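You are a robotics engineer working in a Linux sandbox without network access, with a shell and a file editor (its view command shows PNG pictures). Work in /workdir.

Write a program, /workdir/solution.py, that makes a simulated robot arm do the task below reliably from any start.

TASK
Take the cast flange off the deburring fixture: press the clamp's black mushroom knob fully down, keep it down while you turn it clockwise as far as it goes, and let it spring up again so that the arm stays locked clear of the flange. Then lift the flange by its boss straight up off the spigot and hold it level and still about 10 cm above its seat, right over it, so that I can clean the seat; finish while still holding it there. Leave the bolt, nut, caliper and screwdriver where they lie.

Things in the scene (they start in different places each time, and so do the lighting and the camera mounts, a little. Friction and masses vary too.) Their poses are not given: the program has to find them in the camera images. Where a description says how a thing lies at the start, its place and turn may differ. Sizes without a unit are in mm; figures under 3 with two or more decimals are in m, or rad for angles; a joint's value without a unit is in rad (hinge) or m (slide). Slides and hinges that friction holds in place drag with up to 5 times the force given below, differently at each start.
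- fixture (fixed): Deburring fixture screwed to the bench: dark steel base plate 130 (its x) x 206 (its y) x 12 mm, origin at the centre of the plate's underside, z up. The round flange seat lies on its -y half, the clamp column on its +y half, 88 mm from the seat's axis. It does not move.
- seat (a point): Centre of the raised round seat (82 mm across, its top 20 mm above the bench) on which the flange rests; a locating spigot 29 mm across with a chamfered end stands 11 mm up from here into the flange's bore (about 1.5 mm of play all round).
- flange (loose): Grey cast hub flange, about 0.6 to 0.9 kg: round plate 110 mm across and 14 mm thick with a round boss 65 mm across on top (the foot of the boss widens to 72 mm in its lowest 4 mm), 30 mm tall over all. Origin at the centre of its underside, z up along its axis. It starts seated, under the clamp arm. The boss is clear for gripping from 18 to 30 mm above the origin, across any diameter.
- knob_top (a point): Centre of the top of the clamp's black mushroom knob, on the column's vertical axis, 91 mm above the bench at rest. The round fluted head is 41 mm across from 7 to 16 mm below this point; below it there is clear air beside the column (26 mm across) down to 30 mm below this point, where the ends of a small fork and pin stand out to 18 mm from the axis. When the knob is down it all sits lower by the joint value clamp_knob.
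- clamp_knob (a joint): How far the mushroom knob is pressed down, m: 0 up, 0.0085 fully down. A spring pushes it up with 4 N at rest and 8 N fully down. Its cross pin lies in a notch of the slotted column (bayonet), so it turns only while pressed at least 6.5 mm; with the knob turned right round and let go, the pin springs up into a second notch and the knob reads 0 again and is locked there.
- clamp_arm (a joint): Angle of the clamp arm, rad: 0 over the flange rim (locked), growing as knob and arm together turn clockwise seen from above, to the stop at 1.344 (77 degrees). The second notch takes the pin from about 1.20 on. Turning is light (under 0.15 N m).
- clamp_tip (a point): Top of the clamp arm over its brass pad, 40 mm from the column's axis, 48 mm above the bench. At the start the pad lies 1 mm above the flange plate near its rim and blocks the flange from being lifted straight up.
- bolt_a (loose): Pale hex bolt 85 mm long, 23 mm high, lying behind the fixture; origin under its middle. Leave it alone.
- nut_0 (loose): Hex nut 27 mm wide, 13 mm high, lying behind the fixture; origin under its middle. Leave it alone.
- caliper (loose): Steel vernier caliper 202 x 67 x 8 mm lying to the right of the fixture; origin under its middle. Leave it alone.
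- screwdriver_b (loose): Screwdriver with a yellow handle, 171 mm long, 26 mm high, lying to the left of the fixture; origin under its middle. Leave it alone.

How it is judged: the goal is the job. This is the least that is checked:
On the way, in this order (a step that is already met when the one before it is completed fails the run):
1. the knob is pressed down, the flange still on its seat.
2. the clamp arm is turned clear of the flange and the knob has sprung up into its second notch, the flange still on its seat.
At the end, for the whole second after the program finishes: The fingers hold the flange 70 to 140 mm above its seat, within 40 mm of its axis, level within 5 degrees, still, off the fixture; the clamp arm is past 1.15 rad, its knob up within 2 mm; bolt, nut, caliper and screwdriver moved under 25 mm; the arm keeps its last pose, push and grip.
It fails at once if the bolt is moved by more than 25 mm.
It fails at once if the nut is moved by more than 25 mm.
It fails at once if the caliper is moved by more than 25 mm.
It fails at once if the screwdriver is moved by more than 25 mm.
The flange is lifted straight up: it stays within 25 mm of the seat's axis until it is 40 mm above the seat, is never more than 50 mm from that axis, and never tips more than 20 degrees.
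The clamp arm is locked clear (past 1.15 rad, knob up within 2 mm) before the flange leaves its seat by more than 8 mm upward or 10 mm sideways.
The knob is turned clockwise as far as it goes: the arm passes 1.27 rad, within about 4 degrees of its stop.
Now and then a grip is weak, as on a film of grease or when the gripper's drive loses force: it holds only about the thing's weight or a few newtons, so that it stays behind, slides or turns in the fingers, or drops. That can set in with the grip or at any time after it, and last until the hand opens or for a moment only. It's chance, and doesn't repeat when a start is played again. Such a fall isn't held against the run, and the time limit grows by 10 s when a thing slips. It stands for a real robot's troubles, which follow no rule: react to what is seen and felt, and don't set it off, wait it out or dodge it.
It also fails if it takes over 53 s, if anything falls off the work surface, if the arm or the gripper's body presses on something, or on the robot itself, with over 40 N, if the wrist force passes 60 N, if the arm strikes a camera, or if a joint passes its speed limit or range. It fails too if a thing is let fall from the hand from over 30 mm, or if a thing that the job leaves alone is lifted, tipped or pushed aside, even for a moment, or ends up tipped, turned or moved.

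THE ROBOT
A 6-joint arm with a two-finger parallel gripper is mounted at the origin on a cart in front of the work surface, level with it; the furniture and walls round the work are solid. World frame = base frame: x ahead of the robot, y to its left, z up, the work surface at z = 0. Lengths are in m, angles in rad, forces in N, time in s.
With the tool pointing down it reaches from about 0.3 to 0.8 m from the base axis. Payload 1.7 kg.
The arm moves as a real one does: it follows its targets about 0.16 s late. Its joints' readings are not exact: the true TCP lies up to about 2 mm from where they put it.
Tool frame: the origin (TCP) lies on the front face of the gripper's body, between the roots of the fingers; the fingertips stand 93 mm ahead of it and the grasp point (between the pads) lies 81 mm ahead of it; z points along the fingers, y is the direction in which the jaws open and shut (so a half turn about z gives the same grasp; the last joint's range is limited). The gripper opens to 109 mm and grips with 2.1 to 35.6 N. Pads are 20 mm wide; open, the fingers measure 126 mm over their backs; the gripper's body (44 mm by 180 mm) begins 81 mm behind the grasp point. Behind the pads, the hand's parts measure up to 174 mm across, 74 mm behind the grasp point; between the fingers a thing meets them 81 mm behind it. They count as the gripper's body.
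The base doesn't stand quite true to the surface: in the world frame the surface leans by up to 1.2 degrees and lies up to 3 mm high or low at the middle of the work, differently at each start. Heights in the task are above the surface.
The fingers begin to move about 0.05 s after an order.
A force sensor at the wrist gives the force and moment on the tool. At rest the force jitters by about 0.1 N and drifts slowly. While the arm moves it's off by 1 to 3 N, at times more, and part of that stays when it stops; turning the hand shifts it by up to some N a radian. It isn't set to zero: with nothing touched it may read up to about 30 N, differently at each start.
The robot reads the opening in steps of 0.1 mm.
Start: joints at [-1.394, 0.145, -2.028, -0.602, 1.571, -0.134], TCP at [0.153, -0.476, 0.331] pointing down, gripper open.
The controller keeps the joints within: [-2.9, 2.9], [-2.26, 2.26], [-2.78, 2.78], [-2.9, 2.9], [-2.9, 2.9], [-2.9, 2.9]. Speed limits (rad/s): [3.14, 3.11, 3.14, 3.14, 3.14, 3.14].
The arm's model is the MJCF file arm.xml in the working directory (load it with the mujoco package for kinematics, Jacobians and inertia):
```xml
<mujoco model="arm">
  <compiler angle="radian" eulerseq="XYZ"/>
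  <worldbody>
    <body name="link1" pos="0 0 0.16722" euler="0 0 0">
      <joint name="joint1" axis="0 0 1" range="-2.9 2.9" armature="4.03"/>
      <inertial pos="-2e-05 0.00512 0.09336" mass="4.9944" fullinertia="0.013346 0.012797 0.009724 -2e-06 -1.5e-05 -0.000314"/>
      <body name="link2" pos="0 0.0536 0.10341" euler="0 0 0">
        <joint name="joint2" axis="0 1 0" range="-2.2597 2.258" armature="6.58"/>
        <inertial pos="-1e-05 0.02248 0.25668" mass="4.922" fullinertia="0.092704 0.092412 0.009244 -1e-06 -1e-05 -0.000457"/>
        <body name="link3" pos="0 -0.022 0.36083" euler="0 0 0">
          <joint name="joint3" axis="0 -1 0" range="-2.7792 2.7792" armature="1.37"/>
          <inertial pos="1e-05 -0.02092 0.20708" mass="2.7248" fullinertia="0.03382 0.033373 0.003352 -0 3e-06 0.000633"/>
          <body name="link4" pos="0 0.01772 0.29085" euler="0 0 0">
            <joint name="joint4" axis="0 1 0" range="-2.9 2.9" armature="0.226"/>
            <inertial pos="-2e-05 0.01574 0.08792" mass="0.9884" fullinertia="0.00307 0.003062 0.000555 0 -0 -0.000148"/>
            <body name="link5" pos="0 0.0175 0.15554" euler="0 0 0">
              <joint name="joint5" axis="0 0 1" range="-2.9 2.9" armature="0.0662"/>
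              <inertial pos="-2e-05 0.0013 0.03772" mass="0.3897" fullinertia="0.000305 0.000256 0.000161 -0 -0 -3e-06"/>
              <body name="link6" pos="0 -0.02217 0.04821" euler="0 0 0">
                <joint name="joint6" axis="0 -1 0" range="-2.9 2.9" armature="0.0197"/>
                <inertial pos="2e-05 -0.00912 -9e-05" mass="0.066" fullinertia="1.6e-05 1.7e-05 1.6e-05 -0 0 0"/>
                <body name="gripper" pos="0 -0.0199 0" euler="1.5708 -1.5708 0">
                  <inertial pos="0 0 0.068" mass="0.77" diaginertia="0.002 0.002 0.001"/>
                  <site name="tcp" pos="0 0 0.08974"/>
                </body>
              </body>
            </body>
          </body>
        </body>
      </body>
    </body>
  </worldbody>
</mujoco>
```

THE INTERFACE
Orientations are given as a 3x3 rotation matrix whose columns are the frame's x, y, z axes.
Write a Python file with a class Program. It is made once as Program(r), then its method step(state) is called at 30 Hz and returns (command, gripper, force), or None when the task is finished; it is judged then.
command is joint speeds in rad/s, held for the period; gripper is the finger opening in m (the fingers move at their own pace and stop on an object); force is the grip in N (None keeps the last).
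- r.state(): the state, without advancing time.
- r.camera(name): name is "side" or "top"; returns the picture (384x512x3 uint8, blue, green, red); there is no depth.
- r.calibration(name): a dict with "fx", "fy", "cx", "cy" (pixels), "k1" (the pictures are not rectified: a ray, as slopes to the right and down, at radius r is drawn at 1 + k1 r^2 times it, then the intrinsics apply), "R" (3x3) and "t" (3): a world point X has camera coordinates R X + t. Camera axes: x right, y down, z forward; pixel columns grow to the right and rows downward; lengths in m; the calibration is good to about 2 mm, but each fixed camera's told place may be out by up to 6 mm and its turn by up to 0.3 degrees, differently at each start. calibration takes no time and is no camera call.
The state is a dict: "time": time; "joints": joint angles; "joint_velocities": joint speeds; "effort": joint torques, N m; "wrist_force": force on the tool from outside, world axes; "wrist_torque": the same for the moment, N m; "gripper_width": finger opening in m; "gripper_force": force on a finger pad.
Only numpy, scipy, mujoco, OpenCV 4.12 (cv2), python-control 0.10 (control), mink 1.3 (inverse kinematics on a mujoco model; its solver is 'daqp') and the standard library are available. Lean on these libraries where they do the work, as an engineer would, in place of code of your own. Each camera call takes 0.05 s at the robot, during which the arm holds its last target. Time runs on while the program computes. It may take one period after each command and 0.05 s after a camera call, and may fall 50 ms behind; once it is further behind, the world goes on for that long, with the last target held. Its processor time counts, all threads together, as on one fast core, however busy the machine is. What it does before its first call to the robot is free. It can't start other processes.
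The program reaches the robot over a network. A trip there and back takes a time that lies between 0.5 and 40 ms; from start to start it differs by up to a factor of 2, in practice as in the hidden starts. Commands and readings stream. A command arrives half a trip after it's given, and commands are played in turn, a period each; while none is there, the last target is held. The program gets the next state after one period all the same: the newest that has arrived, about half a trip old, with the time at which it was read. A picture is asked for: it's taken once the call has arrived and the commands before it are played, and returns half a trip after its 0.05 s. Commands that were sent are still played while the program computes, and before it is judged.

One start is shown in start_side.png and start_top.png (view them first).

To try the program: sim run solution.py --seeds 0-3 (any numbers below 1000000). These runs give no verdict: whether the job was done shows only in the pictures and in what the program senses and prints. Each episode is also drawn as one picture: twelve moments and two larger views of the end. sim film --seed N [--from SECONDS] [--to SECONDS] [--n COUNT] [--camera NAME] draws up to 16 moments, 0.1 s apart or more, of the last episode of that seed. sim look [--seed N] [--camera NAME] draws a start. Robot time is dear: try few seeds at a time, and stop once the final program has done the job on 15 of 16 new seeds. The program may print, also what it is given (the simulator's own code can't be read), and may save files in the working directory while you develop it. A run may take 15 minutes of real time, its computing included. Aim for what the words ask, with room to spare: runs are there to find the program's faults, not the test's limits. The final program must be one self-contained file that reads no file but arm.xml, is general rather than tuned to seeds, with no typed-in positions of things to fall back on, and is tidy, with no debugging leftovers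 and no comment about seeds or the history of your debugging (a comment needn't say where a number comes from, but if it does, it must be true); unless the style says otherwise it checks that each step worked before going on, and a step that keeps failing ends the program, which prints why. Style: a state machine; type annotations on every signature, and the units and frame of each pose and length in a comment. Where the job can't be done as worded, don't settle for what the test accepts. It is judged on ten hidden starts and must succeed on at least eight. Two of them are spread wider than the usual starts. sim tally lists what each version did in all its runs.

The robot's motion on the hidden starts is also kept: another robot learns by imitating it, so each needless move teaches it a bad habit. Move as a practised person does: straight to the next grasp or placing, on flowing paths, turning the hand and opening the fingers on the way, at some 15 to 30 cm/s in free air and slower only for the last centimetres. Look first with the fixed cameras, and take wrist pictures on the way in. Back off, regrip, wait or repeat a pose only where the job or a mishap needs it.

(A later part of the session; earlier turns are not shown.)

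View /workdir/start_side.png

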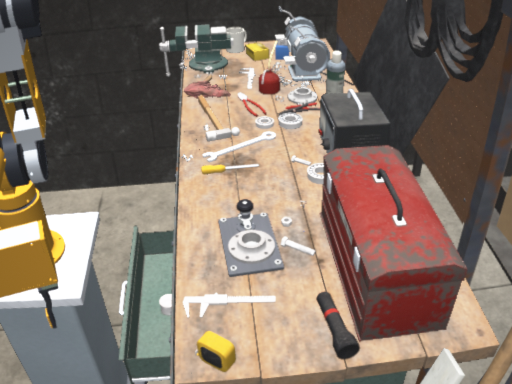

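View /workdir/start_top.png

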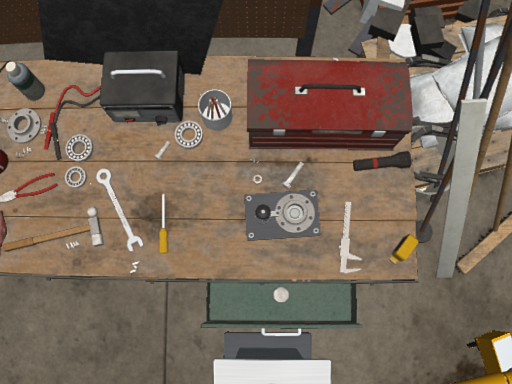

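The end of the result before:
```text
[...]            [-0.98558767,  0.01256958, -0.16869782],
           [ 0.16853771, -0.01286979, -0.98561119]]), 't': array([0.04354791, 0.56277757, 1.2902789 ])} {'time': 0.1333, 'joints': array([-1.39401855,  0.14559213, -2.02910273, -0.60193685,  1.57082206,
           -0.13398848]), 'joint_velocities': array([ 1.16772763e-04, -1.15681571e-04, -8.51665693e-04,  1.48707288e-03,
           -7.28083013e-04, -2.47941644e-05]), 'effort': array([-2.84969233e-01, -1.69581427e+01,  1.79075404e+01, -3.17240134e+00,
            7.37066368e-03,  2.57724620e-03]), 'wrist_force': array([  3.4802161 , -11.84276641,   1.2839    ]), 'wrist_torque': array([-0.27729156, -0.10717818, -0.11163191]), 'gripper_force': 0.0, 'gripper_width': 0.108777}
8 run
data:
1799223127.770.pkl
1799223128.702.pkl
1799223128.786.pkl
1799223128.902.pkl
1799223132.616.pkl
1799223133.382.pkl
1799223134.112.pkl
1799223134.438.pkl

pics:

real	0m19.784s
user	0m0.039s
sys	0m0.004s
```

```bash
cd /workdir; cat > v.py <<'E'
import pickle,glob,cv2,numpy as np
fs=sorted(glob.glob('data/*.pkl'))
T=[];S=[]
for f in fs:
    d=pickle.load(open(f,'rb'))
    T.append(cv2.resize(d['top'][0][140:290,200:380],None,fx=2.6,fy=2.6,interpolation=cv2.INTER_CUBIC))
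    S.append(cv2.resize(d['side'][0][160:310,170:350],None,fx=2.6,fy=2.6,interpolation=cv2.INTER_CUBIC))
g=lambda L:np.vstack([np.hstack(L[:4]),np.hstack(L[4:8])])
cv2.imwrite('a.png',g(T));cv2.imwrite('b.png',g(S))
a=cv2.imread('start_top.png')[175:255,232:332];b=cv2.imread('start_side.png')[195:275,202:302]
cv2.imwrite('c.png',cv2.resize(np.hstack([a,b]),None,fx=9,fy=9,interpolation=cv2.INTER_CUBIC))
E
python v.py; find . -name '*.png'
```

View /workdir/a.png

View /workdir/b.png

View /workdir/c.png

```text
./start_side.png
./a.png
./c.png
./start_top.png
./b.png
```

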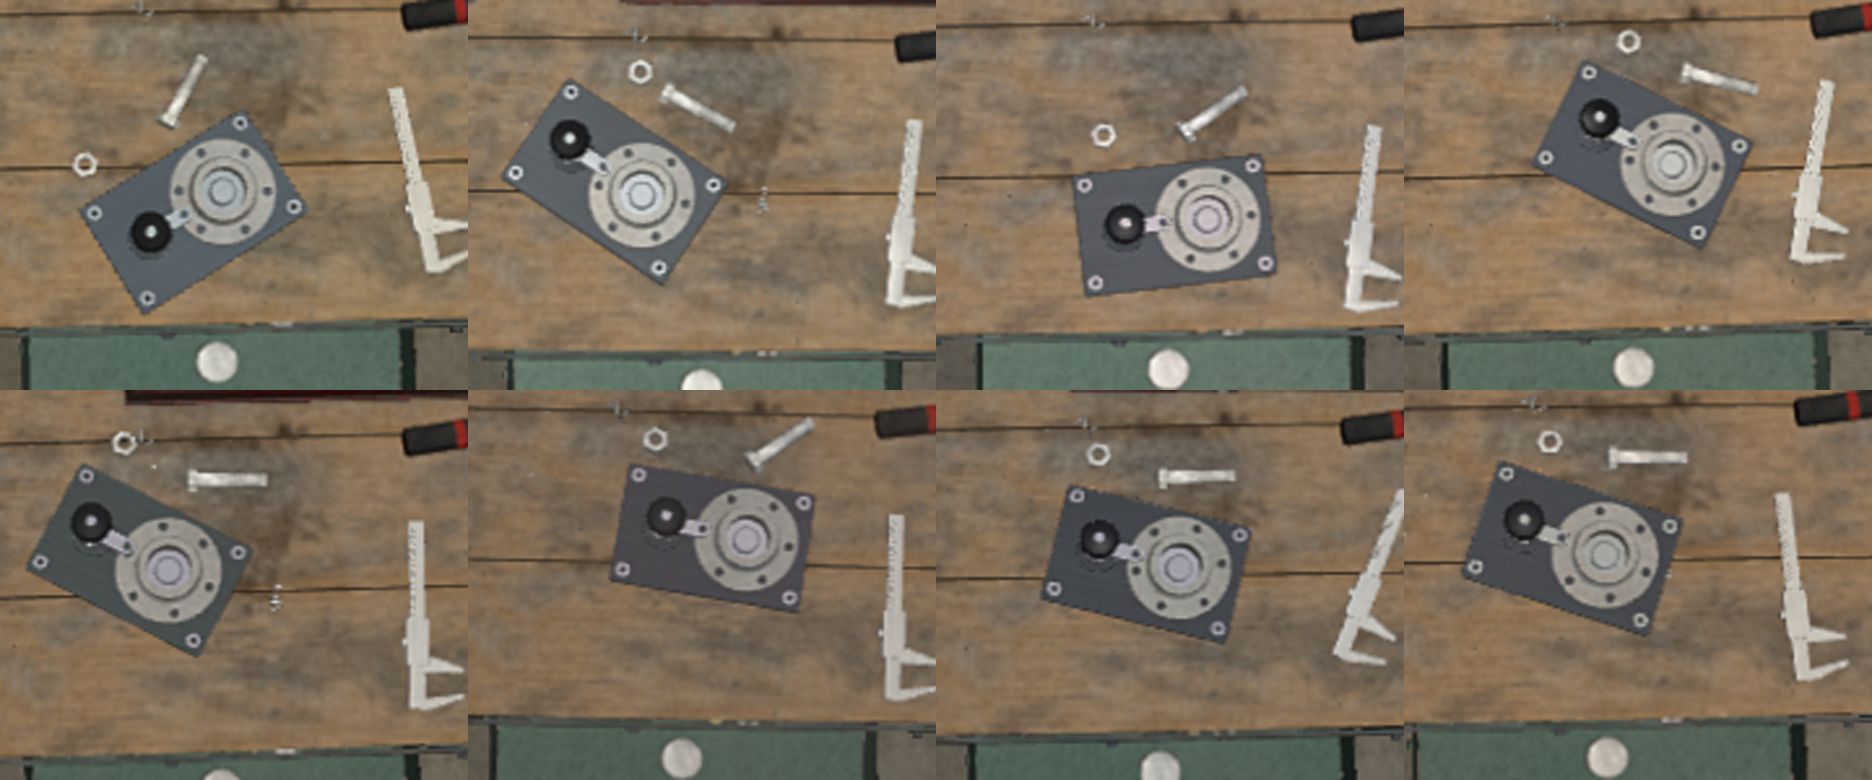

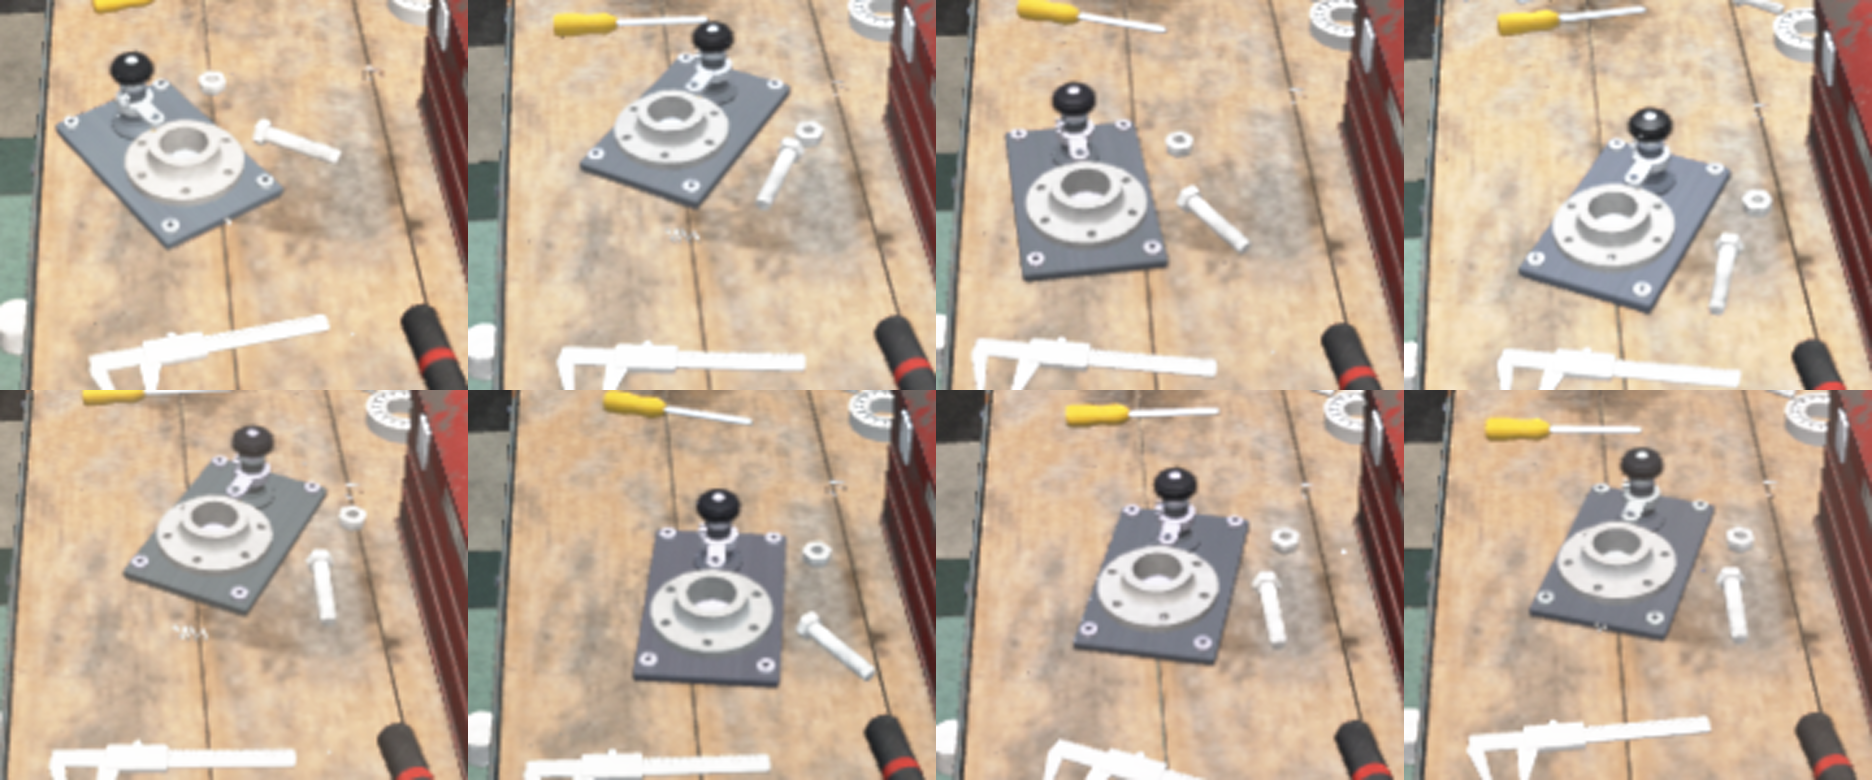

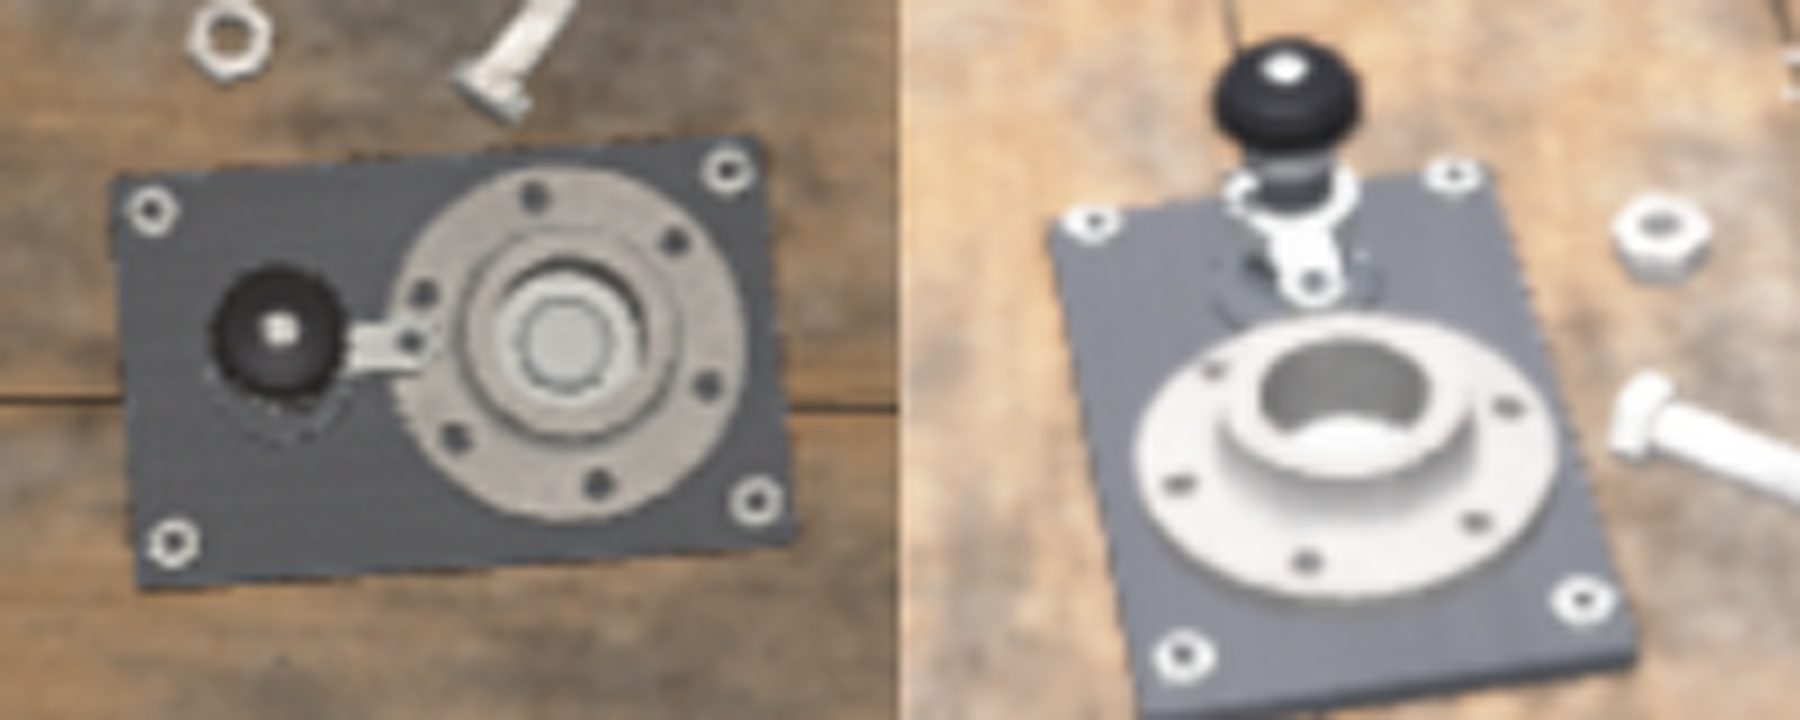

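```bash
cd /workdir; cat > v2.py <<'E'
import pickle,glob,cv2,numpy as np,time,mujoco
from scipy.optimize import minimize
def proj(c,X):
    P=X@c['R'].T+c['t'];u=P[...,:2]/P[...,2:]
    u=u*(1+c['k1']*(u**2).sum(-1,keepdims=True))
    return u*[c['fx'],c['fy']]+[c['cx'],c['cy']]
def ortho(im,c,z,x0,y0,n=300,s=.001):
    gx,gy=np.meshgrid(x0+(n/2-np.arange(n))*s,y0+(n/2-np.arange(n))*s,indexing='ij')
    uv=proj(c,np.stack([gx,gy,gx*0+z],-1)).astype('f4')
    return cv2.remap(im,uv[...,0],uv[...,1],cv2.INTER_CUBIC)
fs=sorted(glob.glob('data/*.pkl'))
d=pickle.load(open(fs[2],'rb'))
rows=[]
for n in('top','side'):
    im,c=d[n];print(-c['R'].T@c['t'])
    rows.append(np.hstack([ortho(im,c,z,.52,.03,600,.0005) for z in(.012,.034,.091)]))
cv2.imwrite('a.png',np.vstack(rows))
m=mujoco.MjModel.from_xml_path('arm.xml');D=mujoco.MjData(m);D.qpos[:]=d['state']['joints'];mujoco.mj_forward(m,D);print(D.site_xpos,D.site_xmat.reshape(3,3))
E
python v2.py
```

View /workdir/a.png

```text
[0.32382035 0.04907579 1.38794542]
[ 0.46083731 -1.01849191  0.84857388]
[[ 0.15287883 -0.47576721  0.33024873]] [[ 3.05826581e-01 -9.52087173e-01 -3.42623296e-04]
 [-9.52085126e-01 -3.05826642e-01  1.99428575e-03]
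 [-2.00351722e-03 -2.83699050e-04 -9.99997953e-01]]
```

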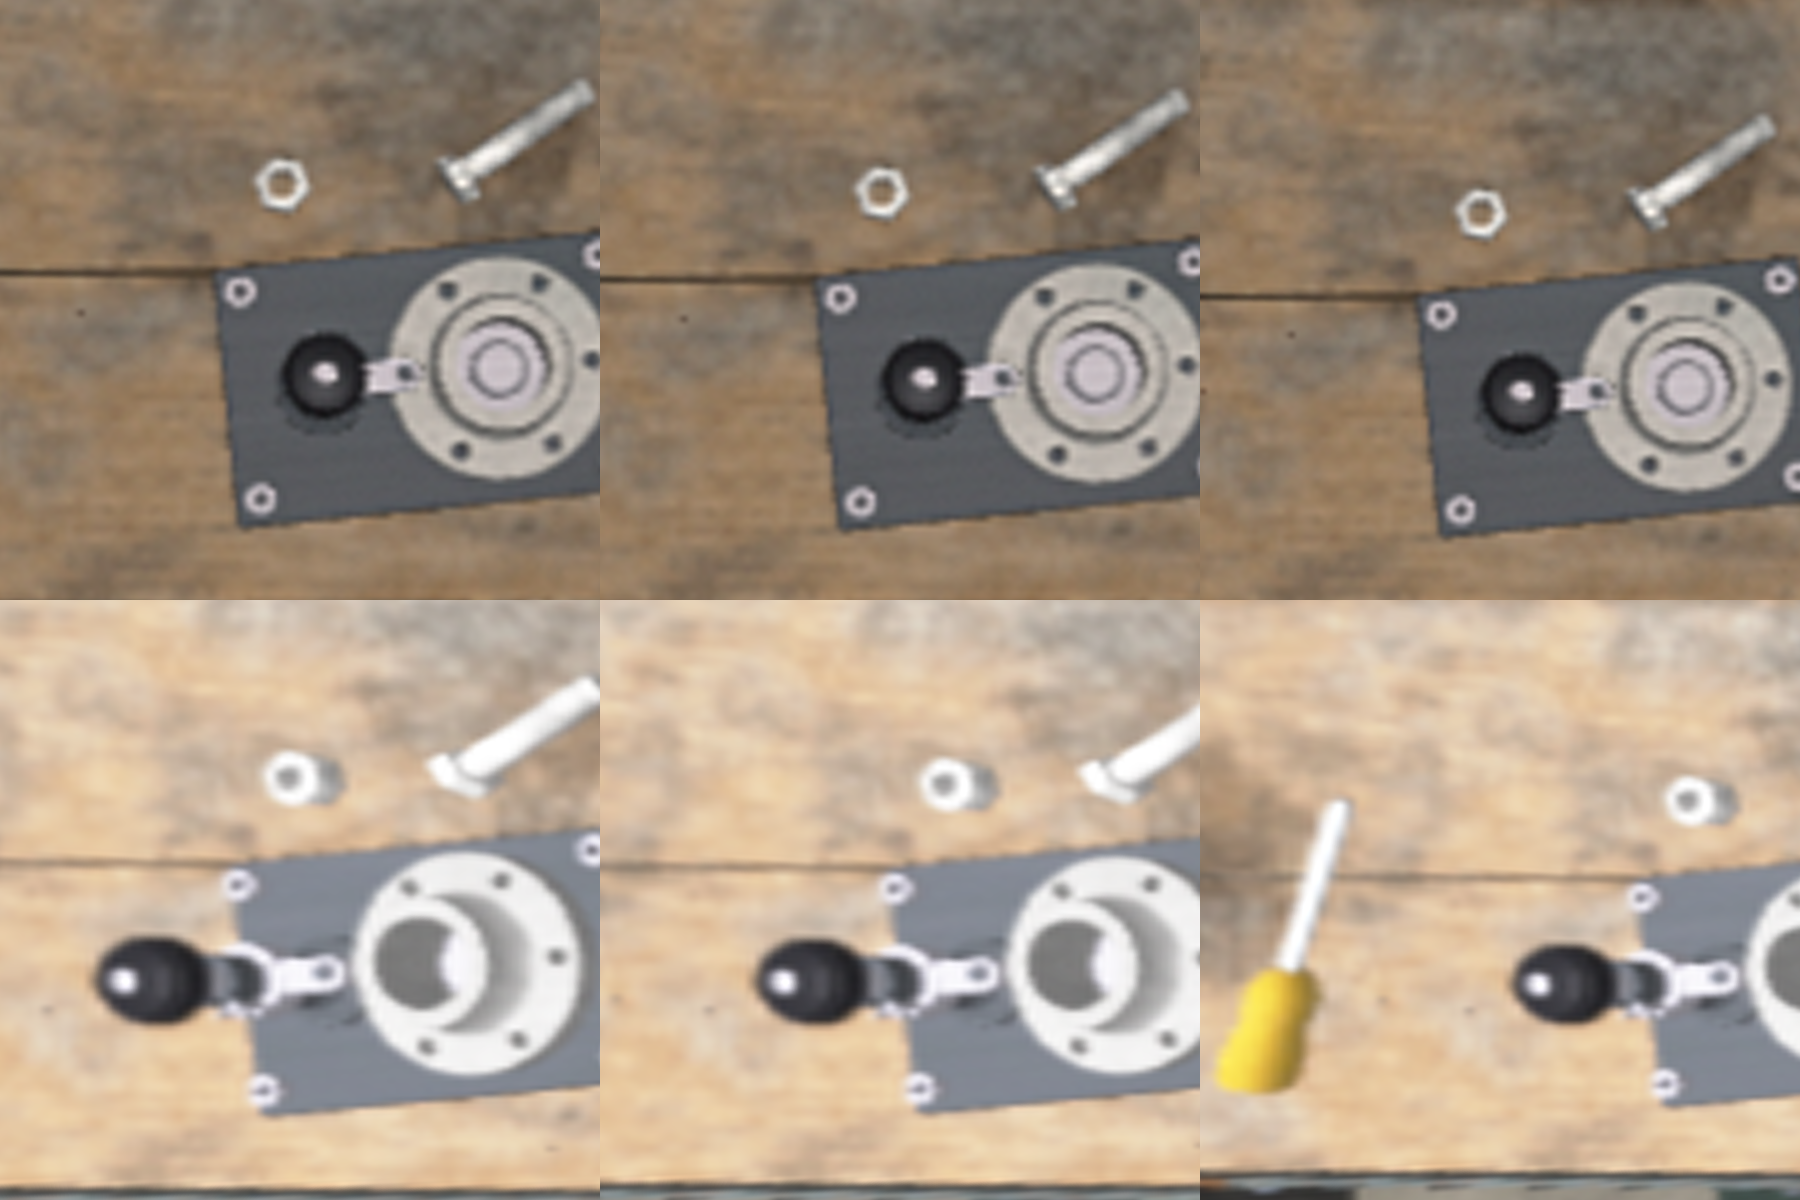

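```bash
cd /workdir; cat > v3.py <<'E'
exec(open('v2.py').read().split("fs=sorted")[0])
from scipy.ndimage import map_coordinates
fs=sorted(glob.glob('data/*.pkl'))
def samp(g,c,X):
    uv=proj(c,X);return map_coordinates(g,[uv[...,1],uv[...,0]],order=1,mode='nearest')
def ring(r,n=48):
    a=np.arange(n)*2*np.pi/n;return np.c_[r*np.cos(a),r*np.sin(a),0*a]
def blob(g,c,p,ri,ro):
    f=lambda x:-(samp(g,c,np.r_[x,p[2]]+ring(ri)).mean()-samp(g,c,np.r_[x,p[2]]+ring(ro)).mean())
    r=minimize(f,p[:2],method='Nelder-Mead',options=dict(initial_simplex=p[:2]+np.array([[0,0],[.003,0],[0,.003]]),xatol=1e-5,fatol=1e-3));return np.r_[r.x,p[2]],-r.fun
for f in fs:
    d=pickle.load(open(f,'rb'))
    im,c=d['top'];g=im.min(2).astype('f4')
    o=ortho(g,c,.034,.55,0,200,.003)
    rr=np.hypot(*np.mgrid[-24:25,-24:25])*.003
    a=((rr>.04)&(rr<.054))*1.;b=((rr>.057)&(rr<.065))*1.
    s=cv2.filter2D(o,-1,a/a.sum()-b/b.sum());i,j=np.unravel_index(s.argmax(),s.shape)
    p=np.array([.55+(100-i)*.003,(100-j)*.003,.034])
    cand=p+ring(.088,180)+[0,0,.05]
    k=cand[samp(g,c,cand[:,None]+ring(.014)).mean(1).argmin()];k[2]=.091
    for n in('top','side'):
        im,c=d[n];g=cv2.GaussianBlur(im.min(2).astype('f4'),(0,0),.7)
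        P,sp=blob(g,c,p,.052,.058);K,sk=blob(g,c,k,.002,.010)
        u=(K-P)[:2];L=np.linalg.norm(u);u/=L;R=np.array([[u[1],u[0]],[-u[0],u[1]]])
        sc=np.array([R.T@(blob(g,c,np.r_[P[:2]+R@[sx*.052,.04+sy*.09],.014],.005,.011)[0]-P)[:2] for sx in(-1,1) for sy in(-1,1)])
        print(n,(P*1e3).round(1)[:2],(K*1e3).round(1)[:2],round(L*1e3,1),round(np.degrees(np.arctan2(-u[0],u[1])),1),int(sp),int(sk),(sc*1e3).round(1).ravel())
E
python v3.py
```

```text
top [501.2 -20.6] [457.1  54.7] 87.2 30.3 49 128 [-51.6 -57.3 -52.8 123.3  52.9 -55.9  51.2 124.4]
side [508.5 -36.6] [453.4  62.1] 113.0 29.2 53 25 [-47.1 -50.5 -50.8 132.1  56.4 -48.9  51.6 132.7]
top [532.9  45.4] [582.1 118. ] 87.7 -34.1 56 141 [-51.5 -56.6 -53.1 124.8  53.3 -55.6  51.7 125.6]
side [526.6  44.8] [575.2 122.9] 92.0 -31.9 54 112 [-57.6 -47.3 -55.  135.   47.  -51.2  51.1 131.1]
top [483.9 -67.8] [474.4  19.1] 87.4 6.2 60 121 [-51.8 -56.2 -50.2 123.9  52.6 -57.6  54.  122.8]
side [487.6 -78.6] [478.1  10.3] 89.4 6.2 70 119 [-51.  -47.4 -49.1 130.6  52.6 -46.8  54.5 132.7]
top [544.2 -66.3] [586.1  10.2] 87.2 -28.8 51 128 [-50.7 -56.7 -52.3 123.8  53.1 -55.5  52.  125. ]
side [542.2 -68.4] [583.3  13.9] 92.0 -26.5 63 117 [-56.3 -48.2 -54.2 135.4  47.9 -50.9  51.  132.9]
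top [552.5  33.2] [596.8 109.9] 88.6 -30.0 50 99 [-50.4 -56.4 -53.2 123.4  53.8 -55.1  50.4 124.9]
side [555.3  23.7] [598.1 104.3] 91.3 -28.0 57 86 [-57.  -46.8 -53.5 132.3  48.  -49.2  51.7 128.6]
top [559.1 -86.3] [573.5   0.9] 88.4 -9.3 45 96 [-50.3 -57.7 -53.2 122.9  53.5 -55.7  50.8 124.9]
side [564.6 -80.6] [578.2  -8.7] 73.2 -10.7 70 8 [-51.4 -49.8 -57.5 132.4  53.3 -47.6  47.1 134.8]
top [539.  -42.8] [562.7  40.4] 86.5 -15.9 54 96 [-49.9 -56.6 -52.5 123.3  53.8 -55.1  51.1 125.3]
side [538.2 -47.4] [560.7  43.3] 93.5 -13.9 66 116 [-54.8 -47.8 -53.2 136.8  49.6 -50.   51.5 134. ]
top [537. -19.] [564.8  63.3] 86.9 -18.7 51 96 [-51.1 -56.  -50.8 124.7  53.2 -56.   53.6 124.7]
side [534.4 -19.6] [562.2  70. ] 93.8 -17.2 58 100 [-55.3 -47.8 -51.3 138.6  48.7 -50.   52.5 134.3]
```

```bash
cd /workdir; cat > head.py <<'E'
"""Unlock the fixture's bayonet clamp, then lift the flange and hold it over its seat.

Units are m, rad, s, N and N m. Frames:
  world    the robot's base frame, z up.
  fixture  origin on the bench under the seat's axis, y towards the clamp column, z up.
  hand     origin at the grasp point, pointing down; its yaw is the world heading of the jaws' axis.
"""
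from __future__ import annotations

from dataclasses import dataclass
from enum import Enum, auto
from typing import Any, Callable

import cv2
import mink
import mujoco
import numpy as np
from scipy.interpolate import BPoly
from scipy.ndimage import map_coordinates, maximum_filter
from scipy.optimize import minimize
from scipy.spatial.transform import Rotation

Array = np.ndarray

DT = 1 / 30  # s, control period
UP = np.array([0.0, 0.0, 1.0])  # world

# The fixture: lengths in m, fixture frame.
KNOB_TOP = np.array([0.0, 0.088, 0.091])
KNOB_HEAD_DROP = 0.0115  # from the knob's top down to the middle of its fluted head
KNOB_WIDTH = 0.041
KNOB_TRAVEL = 0.0085
CLAMP_STOP = 1.344  # rad, clockwise from above
CLAMP_HEIGHT = 0.048
PLATE_TOP = 0.034  # top of the seated flange's plate
PLATE_RADIUS = 0.055
BOSS_WIDTH = 0.065
SCREWS = np.array([[x, y, 0.017] for x in (-0.052, 0.052) for y in (-0.056, 0.124)])  # measured in pictures

# The hand: lengths in m, along the fingers.
GRASP_DEPTH = 0.081  # TCP to grasp point
TIP_DEPTH = 0.012  # grasp point to fingertips


def rot_z(angle: float) -> Array:
    """Rotation matrix about z by `angle` (rad)."""
    c, s = np.cos(angle), np.sin(angle)
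    return np.array([[c, -s, 0.0], [s, c, 0.0], [0.0, 0.0, 1.0]])


def ring(radius: float, count: int) -> Array:
    """Points (m) on a level circle round the origin."""
    angles = np.arange(count) * 2 * np.pi / count
    return radius * np.stack([np.cos(angles), np.sin(angles), np.zeros(count)], axis=-1)


@dataclass
class Pose:
    """An upright frame."""

    position: Array  # m, world
    yaw: float  # rad, about world z

    def to_world(self, points: Array) -> Array:
        """World coordinates (m) of points given in this frame (m)."""
        return points @ rot_z(self.yaw).T + self.position


class View:
    """One picture, sampled at world points."""

    def __init__(self, robot: Any, name: str) -> None:
        self.cal = robot.calibration(name)
        # The darkest colour channel tells bare metal from wood best.
        blue, green, red = cv2.split(robot.camera(name))
        self.grey = cv2.GaussianBlur(np.minimum(np.minimum(blue, green), red).astype(np.float32), (0, 0), 0.7)
        self.eye = -self.cal["R"].T @ self.cal["t"]  # m, world

    def brightness(self, points: Array) -> Array:
        """Grey levels at which the points (m, world) are seen."""
        cal = self.cal
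        seen = points @ cal["R"].T + cal["t"]
        ray = seen[..., :2] / seen[..., 2:]
        ray = ray * (1 + cal["k1"] * np.sum(ray**2, axis=-1, keepdims=True))
        pixels = [ray[..., 1] * cal["fy"] + cal["cy"], ray[..., 0] * cal["fx"] + cal["cx"]]
        return map_coordinates(self.grey, pixels, order=1, mode="nearest")

    def contrast(self, centres: Array, inner: float, outer: float, count: int = 12) -> Array:
        """How much brighter a level ring of radius `inner` (m) is than one of `outer` round centres (m, world)."""
        centres = centres[..., None, :]
        return (self.brightness(centres + ring(inner, count)) - self.brightness(centres + ring(outer, count))).mean(-1)


def maximise(score: Callable[[Array], float], start: Array, steps: Array) -> tuple[Array, float]:
    """The local maximum of `score` near `start`, and its value; `steps` scales the parameters."""
    simplex = np.vstack([np.zeros(len(start)), np.eye(len(start))])
    best = minimize(lambda x: -score(start + x * steps), simplex[0], method="Nelder-Mead",
                    options={"initial_simplex": simplex, "xatol": 0.03, "fatol": 0.1})
    return start + best.x * steps, -best.fun


def fixture_score(view: View, seats: Array, yaws: Array) -> Array:
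    """Contrast of the screw heads and the knob's bright cap for fixture origins (m, world) and yaws (rad)."""
    marks = np.vstack([SCREWS, KNOB_TOP])
    c, s = np.cos(yaws)[..., None], np.sin(yaws)[..., None]
    turned = np.stack([c * marks[:, 0] - s * marks[:, 1], s * marks[:, 0] + c * marks[:, 1],
                       np.zeros_like(c) + marks[:, 2]], axis=-1)
    return view.contrast(seats[..., None, :] + turned, 0.004, 0.011, 8).mean(-1)


def search_fixture(top: View) -> Pose:
    """Rough fixture pose: the flange-sized bright disc within reach that has the screws and knob round it."""
    cell = 0.003  # m
    x, y = np.meshgrid(np.arange(0.25, 0.85, cell), np.arange(-0.5, 0.5, cell), indexing="ij")  # m, world
    grid = np.stack([x, y, np.zeros_like(x)], axis=-1)
    radius = np.hypot(*np.mgrid[-22:23, -22:23]) * cell
    inside = (radius > PLATE_RADIUS - 0.015) & (radius < PLATE_RADIUS - 0.001)
    outside = (radius > PLATE_RADIUS + 0.002) & (radius < PLATE_RADIUS + 0.010)
    discs = cv2.filter2D(top.brightness(grid + PLATE_TOP * UP), -1, inside / inside.sum() - outside / outside.sum())
    peaks = discs == maximum_filter(discs, 15)
    seats = grid[peaks][np.argsort(-discs[peaks])[:8]]
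    yaws = np.radians(np.arange(-180, 180, 2.0))
    scores = fixture_score(top, seats[:, None, :], yaws[None, :])
    i, j = np.unravel_index(scores.argmax(), scores.shape)
    return Pose(seats[i], yaws[j])


def fit_fixture(view: View, guess: Pose, reach: float) -> tuple[Pose, float]:
    """The fixture's pose as this camera sees it, within `reach` (m) of the guess, and its contrast."""
    shifts = np.arange(-reach, reach + 1e-6, 0.003)
    seats = guess.position + np.array([[x, y, 0.0] for x in shifts for y in shifts])
    seat = seats[fixture_score(view, seats, np.array(guess.yaw)).argmax()]
    best, score = maximise(lambda v: float(fixture_score(view, np.array([v[0], v[1], 0.0]), np.array(v[2]))),
                           np.array([seat[0], seat[1], guess.yaw]), np.array([0.002, 0.002, 0.02]))
    return Pose(np.array([best[0], best[1], 0.0]), best[2]), score


def fuse(sightings: list[tuple[View, Pose]]) -> Pose:
    """The fixture pose nearest to every camera's line of sight and to the bench's nominal height."""
    sight_error, height_error = 0.004, 0.0025  # m, standard deviations
    information, weighted = np.outer(UP, UP) / height_error**2, np.zeros(3)
    for view, pose in sightings:
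        ray = (pose.position - view.eye) / np.linalg.norm(pose.position - view.eye)
        across = (np.eye(3) - np.outer(ray, ray)) / sight_error**2
        information += across
        weighted += across @ pose.position
    return Pose(np.linalg.solve(information, weighted), float(np.mean([pose.yaw for _, pose in sightings])))

E
cat > v4.py <<'E'
from head import *
import head,pickle,glob,time
class R:
    def __init__(s,d):s.d=d
    def camera(s,n):return s.d[n][0]
    def calibration(s,n):return s.d[n][1]
if __name__=='__main__':
  for f in sorted(glob.glob('data/*.pkl')):
    r=R(pickle.load(open(f,'rb')));t=time.process_time()
    top,side=View(r,'top'),View(r,'side')
    g=search_fixture(top);a,sa=fit_fixture(top,g,.003);b,sb=fit_fixture(side,a,.03);F=fuse([(top,a),(side,b)])
    print([((p.position*1e3).round(1).tolist(),round(float(np.degrees(p.yaw)),1)) for p in(g,a,b,F)],int(sa),int(sb),round(time.process_time()-t,3))
    for v,p in((top,a),(side,b)):
        res=[]
        for m,ri,ro in [(s,.004,.011) for s in SCREWS]+[(KNOB_TOP,.002,.01),(PLATE_TOP*UP,.052,.058)]:
            x,s=maximise(lambda x:float(v.contrast(p.to_world(m+[*x,0]),ri,ro,32)),np.zeros(2),np.ones(2)*.002);res.append(x*1e3)
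        print('    ',np.array(res).round(1).tolist())
E
python v4.py
```

```text
[([502.0, -20.0, 0.0], 30.0), ([501.7, -20.8, 0.0], 30.9), ([508.5, -33.0, 0.0], 30.3), ([505.1, -24.1, -1.6], 30.6)] 51 50 0.079
     [[-0.5, 0.2], [-0.6, 0.3], [0.2, 0.3], [-0.0, 0.3], [0.5, -0.4], [-0.2, 0.4]]
     [[0.7, -0.1], [0.3, 2.9], [-0.9, -0.9], [-2.6, 3.6], [1.4, 0.8], [-2.0, -3.2]]
[([532.0, 46.0, 0.0], -34.0), ([532.8, 45.4, 0.0], -33.6), ([526.7, 48.8, 0.0], -33.2), ([529.7, 46.2, 0.5], -33.4)] 66 49 0.07
     [[-0.3, -0.2], [-0.6, 0.8], [0.5, 0.0], [-0.1, 0.4], [0.9, -0.2], [-0.2, 0.3]]
     [[0.2, -0.2], [-2.1, 1.4], [0.4, -1.1], [0.4, -0.0], [-0.1, 0.5], [2.2, -3.7]]
[([484.0, -68.0, 0.0], 6.0), ([484.1, -68.3, 0.0], 5.8), ([487.4, -75.5, 0.0], 5.7), ([485.9, -70.3, -0.9], 5.8)] 66 53 0.078
     [[0.5, 0.3], [0.3, 0.3], [0.2, -0.3], [0.8, -0.0], [-0.7, -0.1], [-0.3, 0.5]]
     [[0.7, 1.6], [1.9, -1.3], [-0.1, 2.6], [0.6, 2.4], [-0.9, -1.7], [-0.1, -3.0]]
[([544.0, -65.0, 0.0], -28.0), ([544.3, -66.5, 0.0], -28.4), ([542.7, -64.1, 0.0], -27.6), ([543.4, -65.8, 0.3], -28.0)] 62 60 0.07
     [[0.1, 0.3], [-0.4, -0.1], [-0.1, 0.6], [-0.4, 0.6], [0.3, -0.7], [-0.3, 0.3]]
     [[0.4, -0.2], [-1.2, 1.8], [0.2, -1.4], [-0.1, 2.1], [-0.0, -0.1], [1.7, -4.1]]
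[([553.0, 34.0, 0.0], -30.0), ([553.0, 33.0, 0.0], -29.1), ([555.7, 27.3, 0.0], -28.9), ([554.5, 31.5, -0.7], -29.0)] 50 43 0.071
     [[-0.2, 0.8], [-0.1, -0.1], [0.1, -0.1], [-0.8, -0.3], [0.8, 0.5], [-0.7, 0.0]]
     [[-0.6, 1.4], [-0.4, 0.2], [-0.5, 0.9], [0.4, -2.9], [-0.2, -0.0], [1.5, -3.6]]
[([559.0, -86.0, 0.0], -8.0), ([559.6, -86.5, 0.0], -8.5), ([565.4, -75.9, 0.0], -8.8), ([562.2, -83.6, 1.2], -8.6)] 53 63 0.11
     [[0.1, -0.3], [-0.3, -0.3], [-0.5, 0.1], [-0.5, 0.1], [0.9, 0.5], [-0.6, 0.2]]
     [[-1.1, -0.0], [-0.3, 1.5], [0.0, -0.7], [-0.8, 0.6], [0.2, 0.9], [-0.0, -5.0]]
[([538.0, -44.0, 0.0], -16.0), ([539.4, -43.3, 0.0], -15.1), ([538.3, -42.3, 0.0], -14.6), ([538.8, -43.0, 0.2], -14.8)] 52 53 0.071
     [[-0.0, 0.7], [0.1, 0.0], [-0.5, 0.5], [-0.9, 0.9], [0.7, -1.1], [-0.4, 0.4]]
     [[0.3, -1.1], [0.3, 1.2], [0.5, -2.4], [-0.1, 0.4], [0.1, 0.5], [1.2, -5.1]]
[([538.0, -20.0, 0.0], -18.0), ([537.4, -19.2, 0.0], -18.8), ([534.9, -14.5, 0.0], -18.3), ([536.0, -18.0, 0.6], -18.5)] 54 48 0.072
     [[0.2, 0.1], [0.3, 0.4], [-0.1, 0.2], [0.5, 0.5], [-0.6, -1.1], [-0.5, -0.2]]
     [[0.6, -1.7], [1.0, 3.9], [0.1, -1.6], [0.4, 1.1], [-0.6, 0.8], [1.0, -5.2]]
```

```bash
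cd /workdir; cat > arm.py <<'E'

class Arm:
    """Kinematics of the hand, and the joint speeds that take its target to a wanted pose."""

    def __init__(self) -> None:
        model = mujoco.MjModel.from_xml_path("arm.xml")
        self.target = mink.Configuration(model)
        self.actual = mink.Configuration(model)
        self.task = mink.FrameTask("tcp", "site", position_cost=1.0, orientation_cost=0.3)
        self.limits = [mink.ConfigurationLimit(model),
                       mink.VelocityLimit(model, {model.joint(i).name: 2.2 for i in range(model.njnt)})]

    def hand(self, joints: Array) -> Pose:
        """The hand's pose at these joint angles (rad)."""
        self.actual.update(joints)
        tcp = self.actual.get_transform_frame_to_world("tcp", "site")
        axes = tcp.rotation().as_matrix()
        return Pose(tcp.translation() + GRASP_DEPTH * axes[:, 2], float(np.arctan2(axes[1, 1], axes[0, 1])))

    def speeds_to(self, hand: Pose) -> Array:
        """Joint speeds (rad/s) that bring the controller's target to `hand` in one period."""
        axes = rot_z(hand.yaw) @ np.array([[0.0, 1.0, 0.0], [1.0, 0.0, 0.0], [0.0, 0.0, -1.0]])
        self.task.set_target(mink.SE3.from_rotation_and_translation(
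            mink.SO3.from_matrix(axes), hand.position + GRASP_DEPTH * UP))
        speeds = mink.solve_ik(self.target, [self.task], DT, "daqp", damping=1e-8, limits=self.limits)
        self.target.integrate_inplace(speeds, DT)
        return speeds


class Path:
    """A Bezier curve for the hand, run with smooth acceleration and braking."""

    def __init__(self, start: Pose, via: list[Array], end: Pose, speed: float, end_speed: float = 0.0,
                 turn_share: float = 0.8) -> None:
        """`via`: control points (m, world); speeds in m/s; the hand has turned after `turn_share` of the way."""
        controls = np.array([start.position, *via, end.position])
        self.points = BPoly(controls[:, None, :], [0, 1])(np.linspace(0, 1, 200))
        self.lengths = np.r_[0, np.cumsum(np.linalg.norm(np.diff(self.points, axis=0), axis=1))]
        self.yaws, self.turn_share = (start.yaw, end.yaw), turn_share
        self.top_speed, self.end_speed = speed, end_speed
        self.covered = self.speed = 0.0  # m, m/s

    @property
    def left(self) -> float:
        """Length still to go (m)."""
        return self.lengths[-1] - self.covered

    def advance(self) -> Pose:
        """The hand's pose one period on."""
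        speeding_up, braking = 0.6, 0.35  # m/s^2
        self.speed = min(self.speed + speeding_up * DT, self.top_speed,
                         np.sqrt(self.end_speed**2 + 2 * braking * self.left + (braking * DT) ** 2) - braking * DT + 0.001)
        self.covered = min(self.covered + self.speed * DT, self.lengths[-1])
        share = min(self.covered / max(self.lengths[-1] * self.turn_share, 1e-9), 1.0)
        position = np.array([np.interp(self.covered, self.lengths, axis) for axis in self.points.T])
        return Pose(position, self.yaws[0] + (self.yaws[1] - self.yaws[0]) * share**2 * (3 - 2 * share))

E
cat > ex.py <<'E'
import pickle,time
class Program:
    def __init__(s,r):
        s.r=r;s.arm=Arm();s.log=[];s.pics=[]
        top,side=View(r,'top'),View(r,'side')
        g=search_fixture(top);a,sa=fit_fixture(top,g,.003);b,sb=fit_fixture(side,a,.03);s.F=fuse([(top,a),(side,b)])
        print(a,b,s.F)
        q=r.state()['joints'];s.arm.target.update(q);s.cmd=s.arm.hand(q);s.w=.109;s.f=10;s.g=s.run();s.ph='';s.b=np.zeros(6)
    def pic(s): s.pics.append((s.ph,s.r.camera('side'),s.r.camera('top')))
    def W(s): return np.r_[s.st['wrist_force'],s.st['wrist_torque']]-s.b
    def tare(s): s.b=s.b+s.W()
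    def go(s,p):
        while p.left>1e-6: s.cmd=p.advance();yield
    def wait(s,n):
        for i in range(n): yield
    def adm(s,g=.00015):
        s.cmd.position[:2]+=g*s.W()[:2]*DT
    def run(s):
        F=s.F;K=F.to_world(KNOB_TOP)-KNOB_HEAD_DROP*UP
        s.cmd.yaw%=np.pi*2
        yaw=F.yaw+CLAMP_STOP+np.pi;s.w=.075;s.ph='app'
        yield from s.go(Path(s.cmd,[K+.13*UP,K+.12*UP],Pose(K,yaw),.3))
        yield from s.wait(15);s.tare();s.ph='close';s.f=8;s.w=0
        for i in range(50): s.adm();yield
        s.f=35;s.ph='firm'
        for i in range(15): s.adm();yield
        s.pic();s.ph='press'
        for i in range(90):
            s.cmd.position[2]-=.008*DT;s.adm();yield
            if s.W()[2]>14:break
        s.ph='pw';yield from s.wait(15);s.ph='turn'
        for i in range(110):
            s.cmd.yaw-=(.6 if i<60 else .2)*DT;s.adm();yield
            if s.W()[5]>.45:break
        s.ph='tw';yield from s.wait(10);s.pic();s.ph='up'
        s.cmd.yaw+=.02
        for i in range(70):
            s.cmd.position[2]+=.008*DT;s.adm();yield
            if s.W()[2]<-2:break
        s.ph='open';s.w=.088;yield from s.wait(15);s.pic()
        off=s.cmd.position-K;off[2]=0;print('off',off)
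        S=F.position+off;s.ph='tofl'
        P=S+(PLATE_TOP+TIP_DEPTH+.008)*UP
        yield from s.go(Path(s.cmd,[np.r_[S[:2],s.cmd.position[2]]]*2,Pose(P,F.yaw+np.pi),.15))
        yield from s.wait(8);s.tare();s.ph='touch'
        for i in range(60):
            s.cmd.position[2]-=.008*DT;yield
            if s.W()[2]>4:break
        s.ph='tw';yield from s.wait(10)
        s.cmd.position[2]=s.h.position[2]+.005;yield from s.wait(10);s.tare();s.ph='close';s.f=8;s.w=0
        for i in range(30): s.adm();yield
        s.f=35;s.ph='firm'
        for i in range(15): s.adm();yield
        s.pic();s.ph='lift'
        yield from s.go(Path(s.cmd,[],Pose(s.cmd.position+.015*UP,s.cmd.yaw),.03))
        yield from s.go(Path(s.cmd,[],Pose(s.cmd.position+.085*UP,s.cmd.yaw),.15))
        s.ph='hold';yield from s.wait(20);s.pic()
    def step(s,st):
        s.st=st;s.h=s.arm.hand(st['joints'])
        try: next(s.g)
        except StopIteration:
            pickle.dump((s.log,s.pics,s.r.calibration('side'),s.r.calibration('top')),open(f'logs/{time.time():.2f}.pkl','wb'));return None
        s.log.append((s.ph,np.r_[st['time'],s.cmd.position,s.cmd.yaw,s.h.position,s.h.yaw,s.W(),st['gripper_width'],st['gripper_force']]))
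        return s.arm.speeds_to(s.cmd),s.w,s.f
E
mkdir -p logs; cat head.py arm.py ex.py > ex_run.py; sim run ex_run.py --seeds 0; ls logs pics; python -c "import matplotlib"
```

```text
seed 0: ran (22.84 s, 0.05 s of it while the program computed)
  peaks (forces smoothed over 0.04 s; joint_speed as a share of its limit): {'wrist_N': 30.04, 'joint_speed': 0.24}
  printed:
    Pose(position=array([0.53278272, 0.04547468, 0.        ]), yaw=np.float64(-0.5860218633294699)) Pose(position=array([0.52673334, 0.04882127, 0.        ]), yaw=np.float64(-0.5797640533216423)) Pose(position=array([5.29659646e-01, 4.62888135e-02, 4.93002012e-04]), yaw=-0.5828929583255561)
    off [-0.00382198  0.00164252  0.        ]
seed 0 drawn, picture: /workdir/pics/film_9_0.png
1 run
logs:
1799223364.52.pkl

pics:
film_9_0.png
```

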